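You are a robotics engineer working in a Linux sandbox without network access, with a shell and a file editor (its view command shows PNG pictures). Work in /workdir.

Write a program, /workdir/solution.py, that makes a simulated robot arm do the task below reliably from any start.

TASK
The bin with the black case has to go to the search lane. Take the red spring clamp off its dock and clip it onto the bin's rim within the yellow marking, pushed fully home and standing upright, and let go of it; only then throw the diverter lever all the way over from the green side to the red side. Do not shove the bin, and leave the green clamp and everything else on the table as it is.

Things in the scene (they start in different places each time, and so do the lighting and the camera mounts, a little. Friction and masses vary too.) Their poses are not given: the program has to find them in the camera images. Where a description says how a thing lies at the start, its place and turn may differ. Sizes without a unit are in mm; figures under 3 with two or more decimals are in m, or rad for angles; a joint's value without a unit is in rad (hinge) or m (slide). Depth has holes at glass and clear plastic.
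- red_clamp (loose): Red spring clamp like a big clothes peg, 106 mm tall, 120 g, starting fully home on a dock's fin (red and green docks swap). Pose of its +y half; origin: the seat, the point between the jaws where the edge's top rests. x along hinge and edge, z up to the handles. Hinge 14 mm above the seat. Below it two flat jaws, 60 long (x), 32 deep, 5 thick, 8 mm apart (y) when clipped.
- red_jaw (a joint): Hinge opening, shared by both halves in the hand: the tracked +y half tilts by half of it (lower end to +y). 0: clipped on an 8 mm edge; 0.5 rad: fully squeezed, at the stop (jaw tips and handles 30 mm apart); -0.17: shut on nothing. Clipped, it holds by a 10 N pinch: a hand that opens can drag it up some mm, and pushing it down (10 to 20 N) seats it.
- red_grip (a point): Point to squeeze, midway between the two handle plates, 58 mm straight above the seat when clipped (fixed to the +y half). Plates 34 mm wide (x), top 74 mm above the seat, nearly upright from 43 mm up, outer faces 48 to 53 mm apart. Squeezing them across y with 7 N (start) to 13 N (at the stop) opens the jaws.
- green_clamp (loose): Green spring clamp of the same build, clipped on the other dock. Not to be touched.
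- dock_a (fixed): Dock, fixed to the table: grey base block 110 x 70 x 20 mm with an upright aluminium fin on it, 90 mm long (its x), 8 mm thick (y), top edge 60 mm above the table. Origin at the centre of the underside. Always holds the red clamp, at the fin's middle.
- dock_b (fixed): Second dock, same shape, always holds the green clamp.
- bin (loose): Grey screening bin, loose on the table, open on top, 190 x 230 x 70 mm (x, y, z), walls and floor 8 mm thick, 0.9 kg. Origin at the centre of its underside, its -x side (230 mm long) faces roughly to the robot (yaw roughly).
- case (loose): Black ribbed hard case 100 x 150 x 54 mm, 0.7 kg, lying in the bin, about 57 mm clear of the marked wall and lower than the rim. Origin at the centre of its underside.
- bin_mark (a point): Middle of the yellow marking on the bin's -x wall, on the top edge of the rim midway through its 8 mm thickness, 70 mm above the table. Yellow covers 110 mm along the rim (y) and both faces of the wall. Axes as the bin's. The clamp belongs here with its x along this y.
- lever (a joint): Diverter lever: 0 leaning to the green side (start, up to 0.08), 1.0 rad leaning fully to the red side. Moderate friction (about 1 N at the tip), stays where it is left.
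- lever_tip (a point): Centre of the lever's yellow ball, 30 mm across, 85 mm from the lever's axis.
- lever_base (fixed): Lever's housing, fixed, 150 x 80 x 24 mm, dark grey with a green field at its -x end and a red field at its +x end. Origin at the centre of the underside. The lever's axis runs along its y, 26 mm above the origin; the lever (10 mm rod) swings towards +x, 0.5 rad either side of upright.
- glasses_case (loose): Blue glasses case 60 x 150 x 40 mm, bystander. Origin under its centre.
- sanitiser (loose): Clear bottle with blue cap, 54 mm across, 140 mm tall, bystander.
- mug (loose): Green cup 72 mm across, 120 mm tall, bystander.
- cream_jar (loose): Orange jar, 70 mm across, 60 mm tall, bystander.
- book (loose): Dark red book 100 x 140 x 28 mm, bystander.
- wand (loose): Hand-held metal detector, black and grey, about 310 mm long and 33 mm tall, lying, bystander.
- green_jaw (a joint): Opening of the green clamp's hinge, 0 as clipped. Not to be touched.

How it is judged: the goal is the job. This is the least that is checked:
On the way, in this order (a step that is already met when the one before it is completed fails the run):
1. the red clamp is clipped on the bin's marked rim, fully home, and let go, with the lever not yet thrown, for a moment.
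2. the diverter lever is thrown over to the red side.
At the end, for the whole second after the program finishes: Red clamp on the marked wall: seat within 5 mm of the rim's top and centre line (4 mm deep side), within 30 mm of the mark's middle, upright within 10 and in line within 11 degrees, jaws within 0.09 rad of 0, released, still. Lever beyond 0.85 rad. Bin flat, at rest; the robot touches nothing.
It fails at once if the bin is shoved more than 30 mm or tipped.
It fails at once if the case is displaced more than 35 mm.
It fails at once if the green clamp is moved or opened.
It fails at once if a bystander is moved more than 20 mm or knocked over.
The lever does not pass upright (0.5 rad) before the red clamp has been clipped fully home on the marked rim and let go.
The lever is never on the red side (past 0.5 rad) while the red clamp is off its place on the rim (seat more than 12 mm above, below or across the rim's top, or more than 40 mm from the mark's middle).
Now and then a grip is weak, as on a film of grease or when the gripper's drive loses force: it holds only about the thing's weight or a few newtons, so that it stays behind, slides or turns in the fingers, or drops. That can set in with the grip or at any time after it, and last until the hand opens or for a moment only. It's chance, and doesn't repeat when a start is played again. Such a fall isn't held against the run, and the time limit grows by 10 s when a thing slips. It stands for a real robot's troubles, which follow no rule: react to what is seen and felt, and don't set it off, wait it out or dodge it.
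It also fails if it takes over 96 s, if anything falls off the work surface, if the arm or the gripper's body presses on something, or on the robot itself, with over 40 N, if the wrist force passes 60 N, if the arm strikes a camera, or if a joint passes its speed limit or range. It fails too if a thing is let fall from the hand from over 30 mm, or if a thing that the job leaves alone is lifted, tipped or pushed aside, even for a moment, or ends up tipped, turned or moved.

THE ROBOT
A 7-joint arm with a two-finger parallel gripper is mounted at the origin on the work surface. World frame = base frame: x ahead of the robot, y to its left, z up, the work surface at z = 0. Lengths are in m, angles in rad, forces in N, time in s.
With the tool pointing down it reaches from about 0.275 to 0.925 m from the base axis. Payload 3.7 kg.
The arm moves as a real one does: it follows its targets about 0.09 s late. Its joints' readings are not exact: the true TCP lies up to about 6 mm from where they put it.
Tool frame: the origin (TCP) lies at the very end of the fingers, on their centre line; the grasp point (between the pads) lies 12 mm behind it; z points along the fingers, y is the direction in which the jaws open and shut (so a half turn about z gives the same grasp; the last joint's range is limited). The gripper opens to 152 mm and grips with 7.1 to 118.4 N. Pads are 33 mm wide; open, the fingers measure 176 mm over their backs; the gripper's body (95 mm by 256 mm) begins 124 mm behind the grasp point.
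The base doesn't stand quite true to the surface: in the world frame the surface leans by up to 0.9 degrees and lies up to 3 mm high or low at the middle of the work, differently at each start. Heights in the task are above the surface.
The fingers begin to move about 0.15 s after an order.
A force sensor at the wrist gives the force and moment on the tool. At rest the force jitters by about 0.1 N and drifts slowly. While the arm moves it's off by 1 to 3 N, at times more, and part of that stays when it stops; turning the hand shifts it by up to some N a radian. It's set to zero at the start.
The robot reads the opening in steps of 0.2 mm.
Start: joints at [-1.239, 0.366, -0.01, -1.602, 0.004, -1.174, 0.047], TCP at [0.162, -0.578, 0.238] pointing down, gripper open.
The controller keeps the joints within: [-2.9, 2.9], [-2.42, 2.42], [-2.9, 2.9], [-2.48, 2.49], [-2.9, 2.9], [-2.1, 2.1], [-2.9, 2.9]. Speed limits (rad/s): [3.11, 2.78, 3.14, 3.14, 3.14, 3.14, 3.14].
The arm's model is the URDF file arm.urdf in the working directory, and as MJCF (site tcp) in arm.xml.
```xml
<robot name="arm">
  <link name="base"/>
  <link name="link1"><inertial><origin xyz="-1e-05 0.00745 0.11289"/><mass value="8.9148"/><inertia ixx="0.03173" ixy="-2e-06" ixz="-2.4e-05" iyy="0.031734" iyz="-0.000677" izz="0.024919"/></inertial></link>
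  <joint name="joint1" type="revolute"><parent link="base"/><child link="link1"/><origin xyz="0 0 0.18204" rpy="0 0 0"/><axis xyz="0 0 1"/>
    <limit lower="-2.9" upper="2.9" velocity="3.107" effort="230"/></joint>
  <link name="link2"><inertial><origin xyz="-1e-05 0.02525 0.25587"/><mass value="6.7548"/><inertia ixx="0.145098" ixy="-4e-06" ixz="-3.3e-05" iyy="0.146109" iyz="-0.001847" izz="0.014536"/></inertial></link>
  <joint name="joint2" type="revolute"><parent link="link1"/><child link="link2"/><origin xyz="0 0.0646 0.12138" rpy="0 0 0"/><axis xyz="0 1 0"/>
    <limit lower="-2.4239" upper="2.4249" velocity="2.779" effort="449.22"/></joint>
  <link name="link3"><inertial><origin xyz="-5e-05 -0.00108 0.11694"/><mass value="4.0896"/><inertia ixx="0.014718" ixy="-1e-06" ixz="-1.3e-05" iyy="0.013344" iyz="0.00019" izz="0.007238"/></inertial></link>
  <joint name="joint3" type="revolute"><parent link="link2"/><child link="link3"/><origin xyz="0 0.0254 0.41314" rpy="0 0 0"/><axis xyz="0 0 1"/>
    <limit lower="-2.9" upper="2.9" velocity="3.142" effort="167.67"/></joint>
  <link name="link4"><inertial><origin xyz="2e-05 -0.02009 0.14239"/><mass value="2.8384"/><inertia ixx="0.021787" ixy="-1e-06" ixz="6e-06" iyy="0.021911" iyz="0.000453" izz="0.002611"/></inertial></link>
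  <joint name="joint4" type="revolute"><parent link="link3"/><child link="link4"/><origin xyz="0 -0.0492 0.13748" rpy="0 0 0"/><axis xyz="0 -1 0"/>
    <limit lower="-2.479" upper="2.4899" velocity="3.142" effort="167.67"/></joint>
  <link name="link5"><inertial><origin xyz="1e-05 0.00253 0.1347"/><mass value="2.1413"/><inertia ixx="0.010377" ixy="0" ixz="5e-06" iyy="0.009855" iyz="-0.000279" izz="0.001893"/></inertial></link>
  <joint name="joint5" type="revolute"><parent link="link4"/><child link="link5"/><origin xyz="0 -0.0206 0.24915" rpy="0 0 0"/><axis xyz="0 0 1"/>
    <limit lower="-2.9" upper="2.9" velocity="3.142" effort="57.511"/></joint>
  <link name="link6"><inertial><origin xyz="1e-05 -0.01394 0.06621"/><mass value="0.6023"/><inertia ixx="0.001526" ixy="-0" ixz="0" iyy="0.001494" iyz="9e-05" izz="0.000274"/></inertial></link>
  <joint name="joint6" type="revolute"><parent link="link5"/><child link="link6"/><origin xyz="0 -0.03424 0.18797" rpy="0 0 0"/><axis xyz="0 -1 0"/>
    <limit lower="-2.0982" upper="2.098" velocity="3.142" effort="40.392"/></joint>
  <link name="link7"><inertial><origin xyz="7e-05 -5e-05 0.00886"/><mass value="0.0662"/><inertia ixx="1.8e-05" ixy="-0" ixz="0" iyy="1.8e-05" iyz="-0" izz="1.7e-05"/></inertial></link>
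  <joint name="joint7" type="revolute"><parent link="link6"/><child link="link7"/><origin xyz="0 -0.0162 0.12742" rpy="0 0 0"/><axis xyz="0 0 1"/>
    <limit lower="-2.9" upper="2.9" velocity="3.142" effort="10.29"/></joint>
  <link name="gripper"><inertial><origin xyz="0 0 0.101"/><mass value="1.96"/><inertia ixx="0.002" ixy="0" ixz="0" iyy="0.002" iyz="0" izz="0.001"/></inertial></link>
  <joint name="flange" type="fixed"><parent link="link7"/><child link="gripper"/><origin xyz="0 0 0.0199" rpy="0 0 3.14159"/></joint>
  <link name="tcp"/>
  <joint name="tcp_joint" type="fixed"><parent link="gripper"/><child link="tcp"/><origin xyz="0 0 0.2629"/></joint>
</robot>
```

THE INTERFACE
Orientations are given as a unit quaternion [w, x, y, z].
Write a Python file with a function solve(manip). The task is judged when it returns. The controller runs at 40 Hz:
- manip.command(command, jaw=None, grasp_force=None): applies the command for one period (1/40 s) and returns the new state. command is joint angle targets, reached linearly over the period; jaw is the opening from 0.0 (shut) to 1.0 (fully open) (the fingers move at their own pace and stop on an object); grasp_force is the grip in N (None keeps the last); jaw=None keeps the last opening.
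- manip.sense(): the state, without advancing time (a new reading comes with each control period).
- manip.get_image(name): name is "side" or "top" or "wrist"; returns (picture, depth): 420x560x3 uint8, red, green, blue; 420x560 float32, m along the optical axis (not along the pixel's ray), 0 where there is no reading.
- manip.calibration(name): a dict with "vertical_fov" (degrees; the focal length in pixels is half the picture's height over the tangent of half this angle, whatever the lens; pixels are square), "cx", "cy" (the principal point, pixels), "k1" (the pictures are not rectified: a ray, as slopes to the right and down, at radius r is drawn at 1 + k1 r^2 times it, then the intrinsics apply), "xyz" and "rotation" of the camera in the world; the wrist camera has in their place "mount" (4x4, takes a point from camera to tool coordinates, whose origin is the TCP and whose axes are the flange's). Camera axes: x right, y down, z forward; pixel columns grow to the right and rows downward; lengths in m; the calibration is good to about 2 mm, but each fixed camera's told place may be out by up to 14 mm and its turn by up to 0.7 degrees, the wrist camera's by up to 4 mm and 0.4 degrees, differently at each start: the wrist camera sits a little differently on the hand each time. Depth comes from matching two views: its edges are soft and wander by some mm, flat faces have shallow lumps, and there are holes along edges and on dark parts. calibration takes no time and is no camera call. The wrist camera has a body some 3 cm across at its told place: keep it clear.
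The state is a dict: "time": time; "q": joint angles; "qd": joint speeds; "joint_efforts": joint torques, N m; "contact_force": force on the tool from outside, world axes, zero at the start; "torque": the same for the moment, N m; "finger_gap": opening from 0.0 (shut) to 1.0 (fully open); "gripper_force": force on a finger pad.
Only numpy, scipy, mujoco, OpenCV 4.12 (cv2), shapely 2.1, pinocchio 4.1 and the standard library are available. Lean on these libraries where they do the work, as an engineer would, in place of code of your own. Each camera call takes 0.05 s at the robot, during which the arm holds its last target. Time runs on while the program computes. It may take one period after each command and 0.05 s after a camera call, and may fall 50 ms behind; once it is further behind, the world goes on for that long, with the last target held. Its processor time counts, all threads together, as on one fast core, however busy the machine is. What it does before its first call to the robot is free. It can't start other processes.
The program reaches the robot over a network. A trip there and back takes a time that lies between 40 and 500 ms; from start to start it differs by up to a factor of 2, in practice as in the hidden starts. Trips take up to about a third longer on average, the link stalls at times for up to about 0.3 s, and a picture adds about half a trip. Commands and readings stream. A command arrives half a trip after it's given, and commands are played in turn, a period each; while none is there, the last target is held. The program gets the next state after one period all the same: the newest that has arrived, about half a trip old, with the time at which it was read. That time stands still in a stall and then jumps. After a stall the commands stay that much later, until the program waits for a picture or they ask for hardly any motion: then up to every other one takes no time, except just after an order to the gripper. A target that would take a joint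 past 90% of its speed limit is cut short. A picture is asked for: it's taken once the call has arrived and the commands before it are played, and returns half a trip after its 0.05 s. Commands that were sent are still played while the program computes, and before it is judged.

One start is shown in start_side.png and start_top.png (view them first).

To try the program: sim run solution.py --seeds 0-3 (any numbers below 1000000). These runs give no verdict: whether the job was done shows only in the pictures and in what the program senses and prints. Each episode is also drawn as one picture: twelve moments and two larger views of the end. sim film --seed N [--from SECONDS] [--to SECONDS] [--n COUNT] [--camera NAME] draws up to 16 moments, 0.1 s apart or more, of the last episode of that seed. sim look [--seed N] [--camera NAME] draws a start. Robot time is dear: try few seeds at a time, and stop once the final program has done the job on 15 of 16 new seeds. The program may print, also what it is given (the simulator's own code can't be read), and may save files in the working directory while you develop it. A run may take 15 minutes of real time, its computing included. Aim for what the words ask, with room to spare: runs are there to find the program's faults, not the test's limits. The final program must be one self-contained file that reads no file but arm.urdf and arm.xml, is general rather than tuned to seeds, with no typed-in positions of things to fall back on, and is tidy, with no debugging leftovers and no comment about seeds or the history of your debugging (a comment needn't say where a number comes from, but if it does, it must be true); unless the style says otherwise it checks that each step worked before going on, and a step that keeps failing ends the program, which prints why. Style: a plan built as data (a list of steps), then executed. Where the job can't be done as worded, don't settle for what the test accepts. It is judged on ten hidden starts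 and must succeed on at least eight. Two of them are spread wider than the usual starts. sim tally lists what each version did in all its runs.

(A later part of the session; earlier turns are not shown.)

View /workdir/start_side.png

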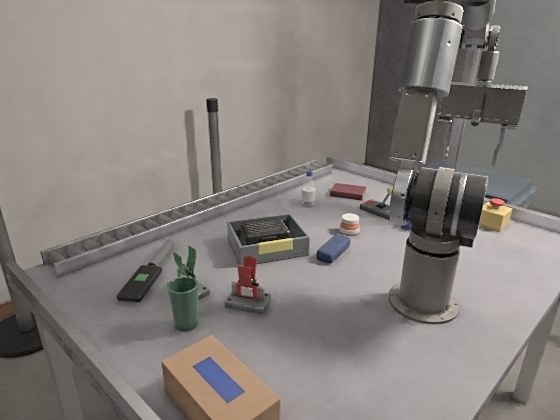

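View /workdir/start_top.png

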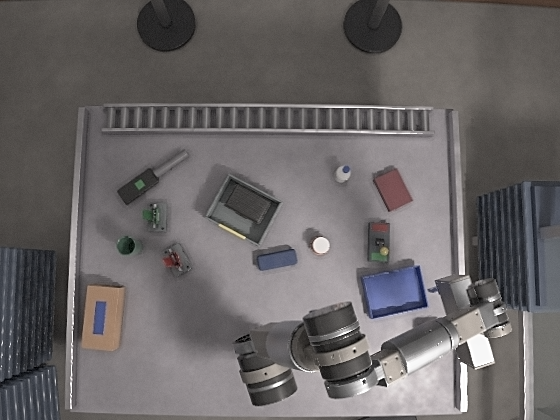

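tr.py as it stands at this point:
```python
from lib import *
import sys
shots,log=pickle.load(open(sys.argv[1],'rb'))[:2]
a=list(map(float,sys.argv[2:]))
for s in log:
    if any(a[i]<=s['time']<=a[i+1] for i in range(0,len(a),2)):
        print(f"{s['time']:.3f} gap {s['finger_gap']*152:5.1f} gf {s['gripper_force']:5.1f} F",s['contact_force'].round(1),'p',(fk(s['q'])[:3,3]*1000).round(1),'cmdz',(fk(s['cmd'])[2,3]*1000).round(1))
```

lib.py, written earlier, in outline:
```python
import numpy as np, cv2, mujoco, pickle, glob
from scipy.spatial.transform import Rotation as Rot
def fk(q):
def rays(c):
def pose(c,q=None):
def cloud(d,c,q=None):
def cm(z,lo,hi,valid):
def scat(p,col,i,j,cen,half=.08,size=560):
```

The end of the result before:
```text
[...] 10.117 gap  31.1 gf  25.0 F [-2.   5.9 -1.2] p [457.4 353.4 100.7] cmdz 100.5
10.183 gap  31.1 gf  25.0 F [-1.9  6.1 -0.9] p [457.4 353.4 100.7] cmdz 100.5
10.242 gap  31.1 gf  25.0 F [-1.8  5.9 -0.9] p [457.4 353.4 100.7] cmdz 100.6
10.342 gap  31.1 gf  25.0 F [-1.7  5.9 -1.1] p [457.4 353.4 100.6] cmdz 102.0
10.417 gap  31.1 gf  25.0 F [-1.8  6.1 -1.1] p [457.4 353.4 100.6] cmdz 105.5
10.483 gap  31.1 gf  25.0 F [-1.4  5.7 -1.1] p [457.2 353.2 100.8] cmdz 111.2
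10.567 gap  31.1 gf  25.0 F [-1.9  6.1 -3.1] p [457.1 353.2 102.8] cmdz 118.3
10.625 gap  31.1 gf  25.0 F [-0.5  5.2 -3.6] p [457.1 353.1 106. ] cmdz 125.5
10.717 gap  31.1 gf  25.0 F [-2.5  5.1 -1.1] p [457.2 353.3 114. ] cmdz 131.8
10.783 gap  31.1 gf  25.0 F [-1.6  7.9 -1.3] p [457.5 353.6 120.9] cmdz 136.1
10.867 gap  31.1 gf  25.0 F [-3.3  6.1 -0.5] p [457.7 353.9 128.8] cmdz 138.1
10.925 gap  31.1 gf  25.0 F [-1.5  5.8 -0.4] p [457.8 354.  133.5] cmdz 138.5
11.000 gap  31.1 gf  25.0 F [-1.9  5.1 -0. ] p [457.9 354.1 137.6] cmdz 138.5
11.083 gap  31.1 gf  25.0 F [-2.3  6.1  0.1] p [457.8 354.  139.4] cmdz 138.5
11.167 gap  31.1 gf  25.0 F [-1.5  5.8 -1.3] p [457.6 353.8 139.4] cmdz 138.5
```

```bash
cd /workdir; cat > inj.py <<'E'
_carry=Job.carry
def _inject(job):
    if getattr(job,'_done',0): return _carry(job)
    job._done=1; a=job.arm
    if MODE=='weak':
        a.send(force=7.1); a.wait(.6); _carry(job); print('gap',a.gap,a.state['gripper_force'])
        o=job.open_hand
        def oh(): a.send(force=GRIP_FORCE,gap=CLEAR_GAP); o()
        job.open_hand=oh; return
    if MODE=='drop':
        p=a.aim; job.travel(Pose(np.r_[(p.p[:2]+job.mark.p[:2])/2,.22],p.R)); a.set_gap(.08); a.set_gap(0); a.wait(.3)
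        return _carry(job)
    pl=job.free_places()[0]; tip=about_x(.45) if MODE=='flat' else about_y(.8)
    c=Pose(pl.p+[0,0,.01 if MODE=='flat' else .017],(a.aim@job.held).R@tip)
    job.travel(c@job.held.inverse()); a.work_fingers(.031,.07,0,.8); a.set_gap(.13); a.wait(.5); a.line(a.aim.moved(.1*UP)); a.set_gap(0)
    print('INJECTED',a.state['time']); return _carry(job)
PLAN[:]=[Step(s.name,_inject,s.when,s.then,s.retry_from) if s.action is _carry else s for s in PLAN]
E
mk(){ (cat solution.py; echo "MODE='$1'"; cat inj.py tail.py) > dev_$1.py; }; mk drop; mk weak; sim run dev_drop.py --seeds 5; sim run dev_weak.py --seeds 6
```

```text
seed 5: ran (36.23 s, 2.18 s of it while the program computed)
  peaks (forces smoothed over 0.04 s; joint_speed as a share of its limit): {'wrist_N': 9.36, 'joint_speed': 0.55}
  printed:
    d/r_32707.pk
      0.0 s  survey the table
      0.0 s  centre the wrist camera
      0.7 s  locate the marking
      rim: -0.1 0.2 dz -0.2
      3.2 s  locate the clamp
      misfit 313.3 -85.0 -5.9 lean 0.8 skew 70.9 open -0.02 match 0.75
      clamp [0.6085 0.3631 0.0689] lean 0.8 [0.01 0.   1.  ] -0.02 0.75
      5.4 s  reach for the clamp
      8.8 s  squeeze the handles
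     10.6 s  lift the clamp
      in hand: [ 2.2 -0.5 28.4] [ 1.1 -0.5 -0.9] 0.49 0.75 gap 0.0311
     11.8 s  carry it to the bin
             failed: the clamp has left the hand
     17.9 s  free the hand
     19.4 s  search for the clamp
     21.4 s  locate the clamp
      misfit 211.0 -149.5 -29.1 lean 107.1 skew 17.0 open -0.19 match 0.67
      clamp [0.6487 0.249  0.0457] lean 107.1 [-0.95  0.08 -0.29] -0.19 0.67
     24.0 s  reach for the clamp
             failed: the arm cannot follow the path
     27.4 s  locate the clamp
      misfit 212.1 -149.0 -37.1 lean 99.2 skew 9.2 open -0.19 match 0.68
      clamp [0.6483 0.2501 0.0377] lean 99.2 [-0.99  0.04 -0.16] -0.19 0.68
     31.1 s  reach for the clamp
             failed: the arm cannot follow the path
     32.4 s  locate the clamp
      misfit 212.0 -148.3 -37.1 lean 100.5 skew 10.4 open -0.18 match 0.69
      clamp [0.6477 0.2502 0.0378] lean 100.5 [-0.98  0.02 -0.18] -0.18 0.69
     33.7 s  reach for the clamp
             failed: the arm cannot follow the path
    Stopped: could not reach for the clamp: the arm cannot follow the path.
seed 5 drawn, picture: /workdir/pics/film_16_5.png
1 run
seed 6: ran (59.74 s, 0.76 s of it while the program computed)
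  peaks (forces smoothed over 0.04 s; joint_speed as a share of its limit): {'wrist_N': 25.14, 'joint_speed': 0.55}
  printed:
    d/r_57699.pk
      0.0 s  survey the table
      0.0 s  centre the wrist camera
      0.7 s  locate the marking
      rim: -0.1 0.3 dz 0.0
      3.3 s  locate the clamp
      misfit 279.4 71.4 -8.5 lean 0.8 skew 63.5 open -0.04 match 0.83
      clamp [0.4036 0.2969 0.0713] lean 0.8 [-0.01  0.    1.  ] -0.04 0.83
      5.7 s  reach for the clamp
      9.0 s  squeeze the handles
     10.8 s  lift the clamp
      in hand: [ 3.6  0.2 29.1] [ 0.  -0.1 -0.3] 0.49 0.80 gap 0.0311
     12.0 s  carry it to the bin
    gap 0.04423730325288563 7.10613466407267
     15.9 s  line it up over the rim
      in hand: [ 3.8  0.1 25.6] [-0.1  0.3  0.3] 0.09 0.86 gap 0.0442
             failed: the clamp's jaws are not held open
     16.1 s  free the hand
      in hand: [ 3.6  0.2 25.5] [-0.1 -0.2  0.2] 0.09 0.82 gap 0.0442
     23.4 s  locate the clamp
      misfit -219.0 8.9 -38.5 lean 1.0 skew 35.8 open -0.21 match 0.78
      clamp [ 0.5136 -0.1932  0.0413] lean 1.0 [-0.01  0.02  1.  ] -0.21 0.78
     26.8 s  reach for the clamp
     31.0 s  squeeze the handles
     32.9 s  lift the clamp
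      in hand: [ 0.4  1.5 30.6] [-2.1 -0.2  1.1] 0.49 0.75 gap 0.0311
     34.1 s  carry it to the bin
     36.4 s  line it up over the rim
      in hand: [-0.2  1.5 30.5] [-2.3 -0.9  1.1] 0.49 0.76 gap 0.0311
      rim: -0.0 0.2 dz -0.3
     37.6 s  lower it onto the rim
     39.8 s  let go of it
     41.9 s  check that it is clipped on
      rim: -1.1 -0.0 dz 0.8
      misfit -0.4 0.2 0.4 lean 1.0 skew 0.5 open -0.02 match 0.81
     42.6 s  press it home
     47.7 s  inspect the clamp
      rim: 1.2 0.0 dz -0.3
      misfit -0.5 -0.0 0.1 lean 0.7 skew 0.2 open -0.03 match 0.80
     48.2 s  locate the lever
      lever -0.003 [-0.0421 -0.0012  0.1025]
     50.3 s  throw the lever
     57.0 s  inspect the lever
      lever 0.954 [0.0366 0.003  0.101 ]
    Done: the clamp is home on the marked rim and the lever is on the red side.
seed 6 drawn, picture: /workdir/pics/film_17_6.png
1 run
```

View /workdir/pics/film_16_5.png

```bash
cd /workdir; python tr.py d/r_57699.pk 54 57 | awk 'NR%4==0'; python - <<'E'
from lib import *
sh,log=pickle.load(open('d/r_32707.pk','rb'))
for s in log[::20]:
    if s['time']>24: print(round(s['time'],1),s['cmd'].round(2),fk(s['cmd'])[:3,3].round(3),fk(s['cmd'])[:3,2].round(2))
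E
```

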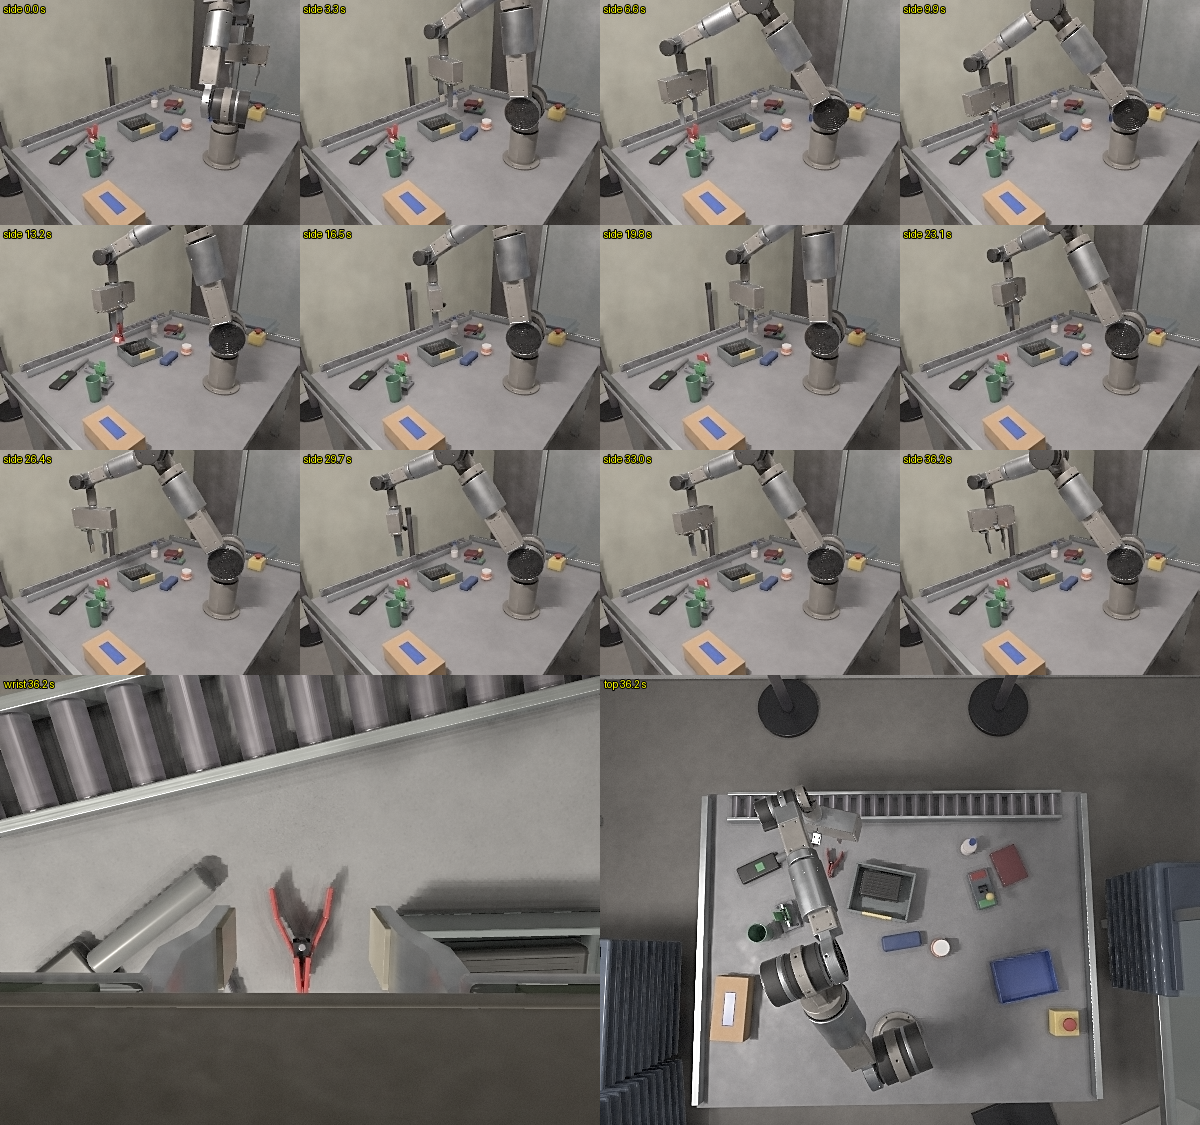

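```text
54.067 gap  52.0 gf   0.0 F [-4.4 -4.1  0.6] p [ 482.1 -346.    97.7] cmdz 98.5
54.167 gap  52.0 gf   1.8 F [-8.7 -3.2  3.9] p [ 488.3 -346.5   97.9] cmdz 98.5
54.267 gap  52.0 gf   1.2 F [-6.4 -3.5  2.3] p [ 497.3 -347.8   98.1] cmdz 98.5
54.375 gap  52.0 gf   0.9 F [-5.  -4.2  1.4] p [ 507.5 -349.3   98.2] cmdz 98.5
54.467 gap  52.0 gf   0.7 F [-4.  -4.1  1.8] p [ 515.9 -350.6   98.2] cmdz 98.5
54.550 gap  52.0 gf   0.6 F [-4.9 -4.5  1. ] p [ 523.3 -351.9   98.2] cmdz 98.5
54.675 gap  52.0 gf   0.5 F [-5.7 -3.6  1.3] p [ 533.6 -353.7   98.2] cmdz 98.5
54.758 gap  52.0 gf   0.5 F [-5.3 -2.9 -0.4] p [ 539.5 -354.7   98.1] cmdz 98.5
54.875 gap  52.0 gf   0.6 F [-5.2 -3.  -0.3] p [ 546.4 -356.2   98. ] cmdz 98.5
54.975 gap  52.0 gf   0.6 F [-4.  -4.  -1.2] p [ 550.9 -357.1   98.1] cmdz 98.5
55.067 gap  52.0 gf   0.6 F [-4.2 -4.1 -1. ] p [ 553.7 -357.7   98.2] cmdz 98.5
55.167 gap  52.0 gf   0.6 F [-4.4 -3.8 -1.3] p [ 555.4 -358.1   98.3] cmdz 98.5
55.258 gap  52.0 gf   0.6 F [-4.1 -3.9 -1.4] p [ 556.  -358.2   98.5] cmdz 98.5
55.350 gap  52.0 gf   0.6 F [-4.4 -3.9 -1.3] p [ 556.1 -358.3   98.5] cmdz 98.5
55.467 gap  52.0 gf   0.6 F [-4.3 -4.  -1.3] p [ 556.1 -358.3   98.5] cmdz 98.5
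55.567 gap  52.0 gf   0.7 F [-5.4 -3.3 -2.3] p [ 556.1 -358.3   98.5] cmdz 98.5
55.667 gap  52.0 gf   0.6 F [-4.  -3.3 -1.1] p [ 557.  -358.8   99.1] cmdz 98.5
55.775 gap  52.0 gf   0.4 F [-3.9 -3.7  0.4] p [ 558.1 -359.1   98.7] cmdz 98.5
55.875 gap  52.0 gf   0.5 F [-4.7 -4.8 -0.1] p [ 558.9 -359.    98.5] cmdz 98.5
55.975 gap  52.0 gf   0.6 F [-5.  -4.3 -0.2] p [ 559.5 -359.    98.4] cmdz 98.5
56.075 gap  52.0 gf   0.6 F [-5.1 -3.9 -1. ] p [ 560.1 -359.    98.3] cmdz 98.5
56.133 gap  52.0 gf   0.7 F [-5.3 -3.9 -1. ] p [ 560.5 -359.    98.3] cmdz 98.5
56.275 gap  52.0 gf   2.4 F [-8.8 -4.4  0.6] p [ 560.7 -359.    98.2] cmdz 98.5
56.358 gap  52.0 gf   3.1 F [-9.8 -4.1  1. ] p [ 560.8 -359.    98.2] cmdz 98.5
56.475 gap  52.2 gf   4.1 F [-12.   -4.1   1.7] p [ 560.9 -359.    98.1] cmdz 98.5
56.575 gap  52.2 gf   4.1 F [-11.9  -4.3   3. ] p [ 560.9 -359.    98. ] cmdz 98.5
56.667 gap  52.2 gf   4.1 F [-11.9  -4.    2.6] p [ 560.9 -359.    98. ] cmdz 98.5
56.767 gap  52.2 gf   4.1 F [-11.9  -4.2   2.8] p [ 560.9 -359.    98. ] cmdz 98.5
56.867 gap  52.2 gf   3.8 F [-10.4  -4.9   4.4] p [ 560.8 -359.    98. ] cmdz 98.5
56.967 gap  52.0 gf   0.0 F [-2.  -5.4 -0.1] p [ 559.3 -357.5   95.8] cmdz 98.5
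25.0 [ 0.4   0.54 -0.01 -1.37  0.01 -1.24  0.  ] [0.653 0.237 0.225] [ 0. -0. -1.]
25.5 [ 0.39  0.55 -0.01 -1.34  0.01 -1.25 -0.37] [0.662 0.236 0.225] [ 0. -0. -1.]
26.0 [ 0.38  0.58 -0.01 -1.29  0.01 -1.27 -1.12] [0.682 0.234 0.225] [ 0. -0. -1.]
26.5 [ 0.36  0.62 -0.01 -1.23  0.01 -1.3  -1.93] [0.702 0.231 0.225] [ 0. -0. -1.]
27.0 [ 0.36  0.64 -0.01 -1.19  0.01 -1.31 -2.45] [0.715 0.229 0.225] [ 0. -0. -1.]
27.4 [ 0.35  0.64 -0.01 -1.18  0.01 -1.32 -2.57] [0.718 0.229 0.224] [ 0.  0. -1.]
28.0 [ 0.36  0.64 -0.01 -1.18  0.01 -1.32 -2.48] [0.716 0.229 0.225] [ 0. -0. -1.]
28.5 [ 0.36  0.63 -0.01 -1.21  0.01 -1.31 -2.  ] [0.708 0.232 0.225] [ 0. -0. -1.]
29.0 [ 0.38  0.61 -0.01 -1.25  0.01 -1.29 -1.2 ] [0.694 0.237 0.225] [ 0. -0. -1.]
29.5 [ 0.39  0.59 -0.01 -1.28  0.01 -1.27 -0.43] [0.68  0.241 0.225] [ 0. -0. -1.]
30.0 [ 0.39  0.57 -0.01 -1.3   0.01 -1.27 -0.02] [0.673 0.243 0.225] [ 0. -0. -1.]
30.5 [ 0.4   0.57 -0.01 -1.3   0.01 -1.26  0.04] [0.672 0.243 0.225] [ 0.  0. -1.]
31.9 [ 0.4   0.57 -0.01 -1.3   0.01 -1.27  0.05] [0.673 0.243 0.225] [ 0. -0. -1.]
32.4 [ 0.35  0.65 -0.01 -1.17  0.01 -1.32  0.59] [0.721 0.23  0.224] [ 0.  0. -1.]
32.9 [ 0.39  0.58 -0.01 -1.29  0.01 -1.27  0.07] [0.675 0.243 0.225] [ 0. -0. -1.]
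33.4 [ 0.4   0.57 -0.01 -1.3   0.01 -1.27  0.04] [0.672 0.244 0.225] [ 0.  0. -1.]
34.6 [ 0.37  0.63 -0.01 -1.2   0.01 -1.31  0.43] [0.708 0.235 0.225] [ 0. -0. -1.]
```

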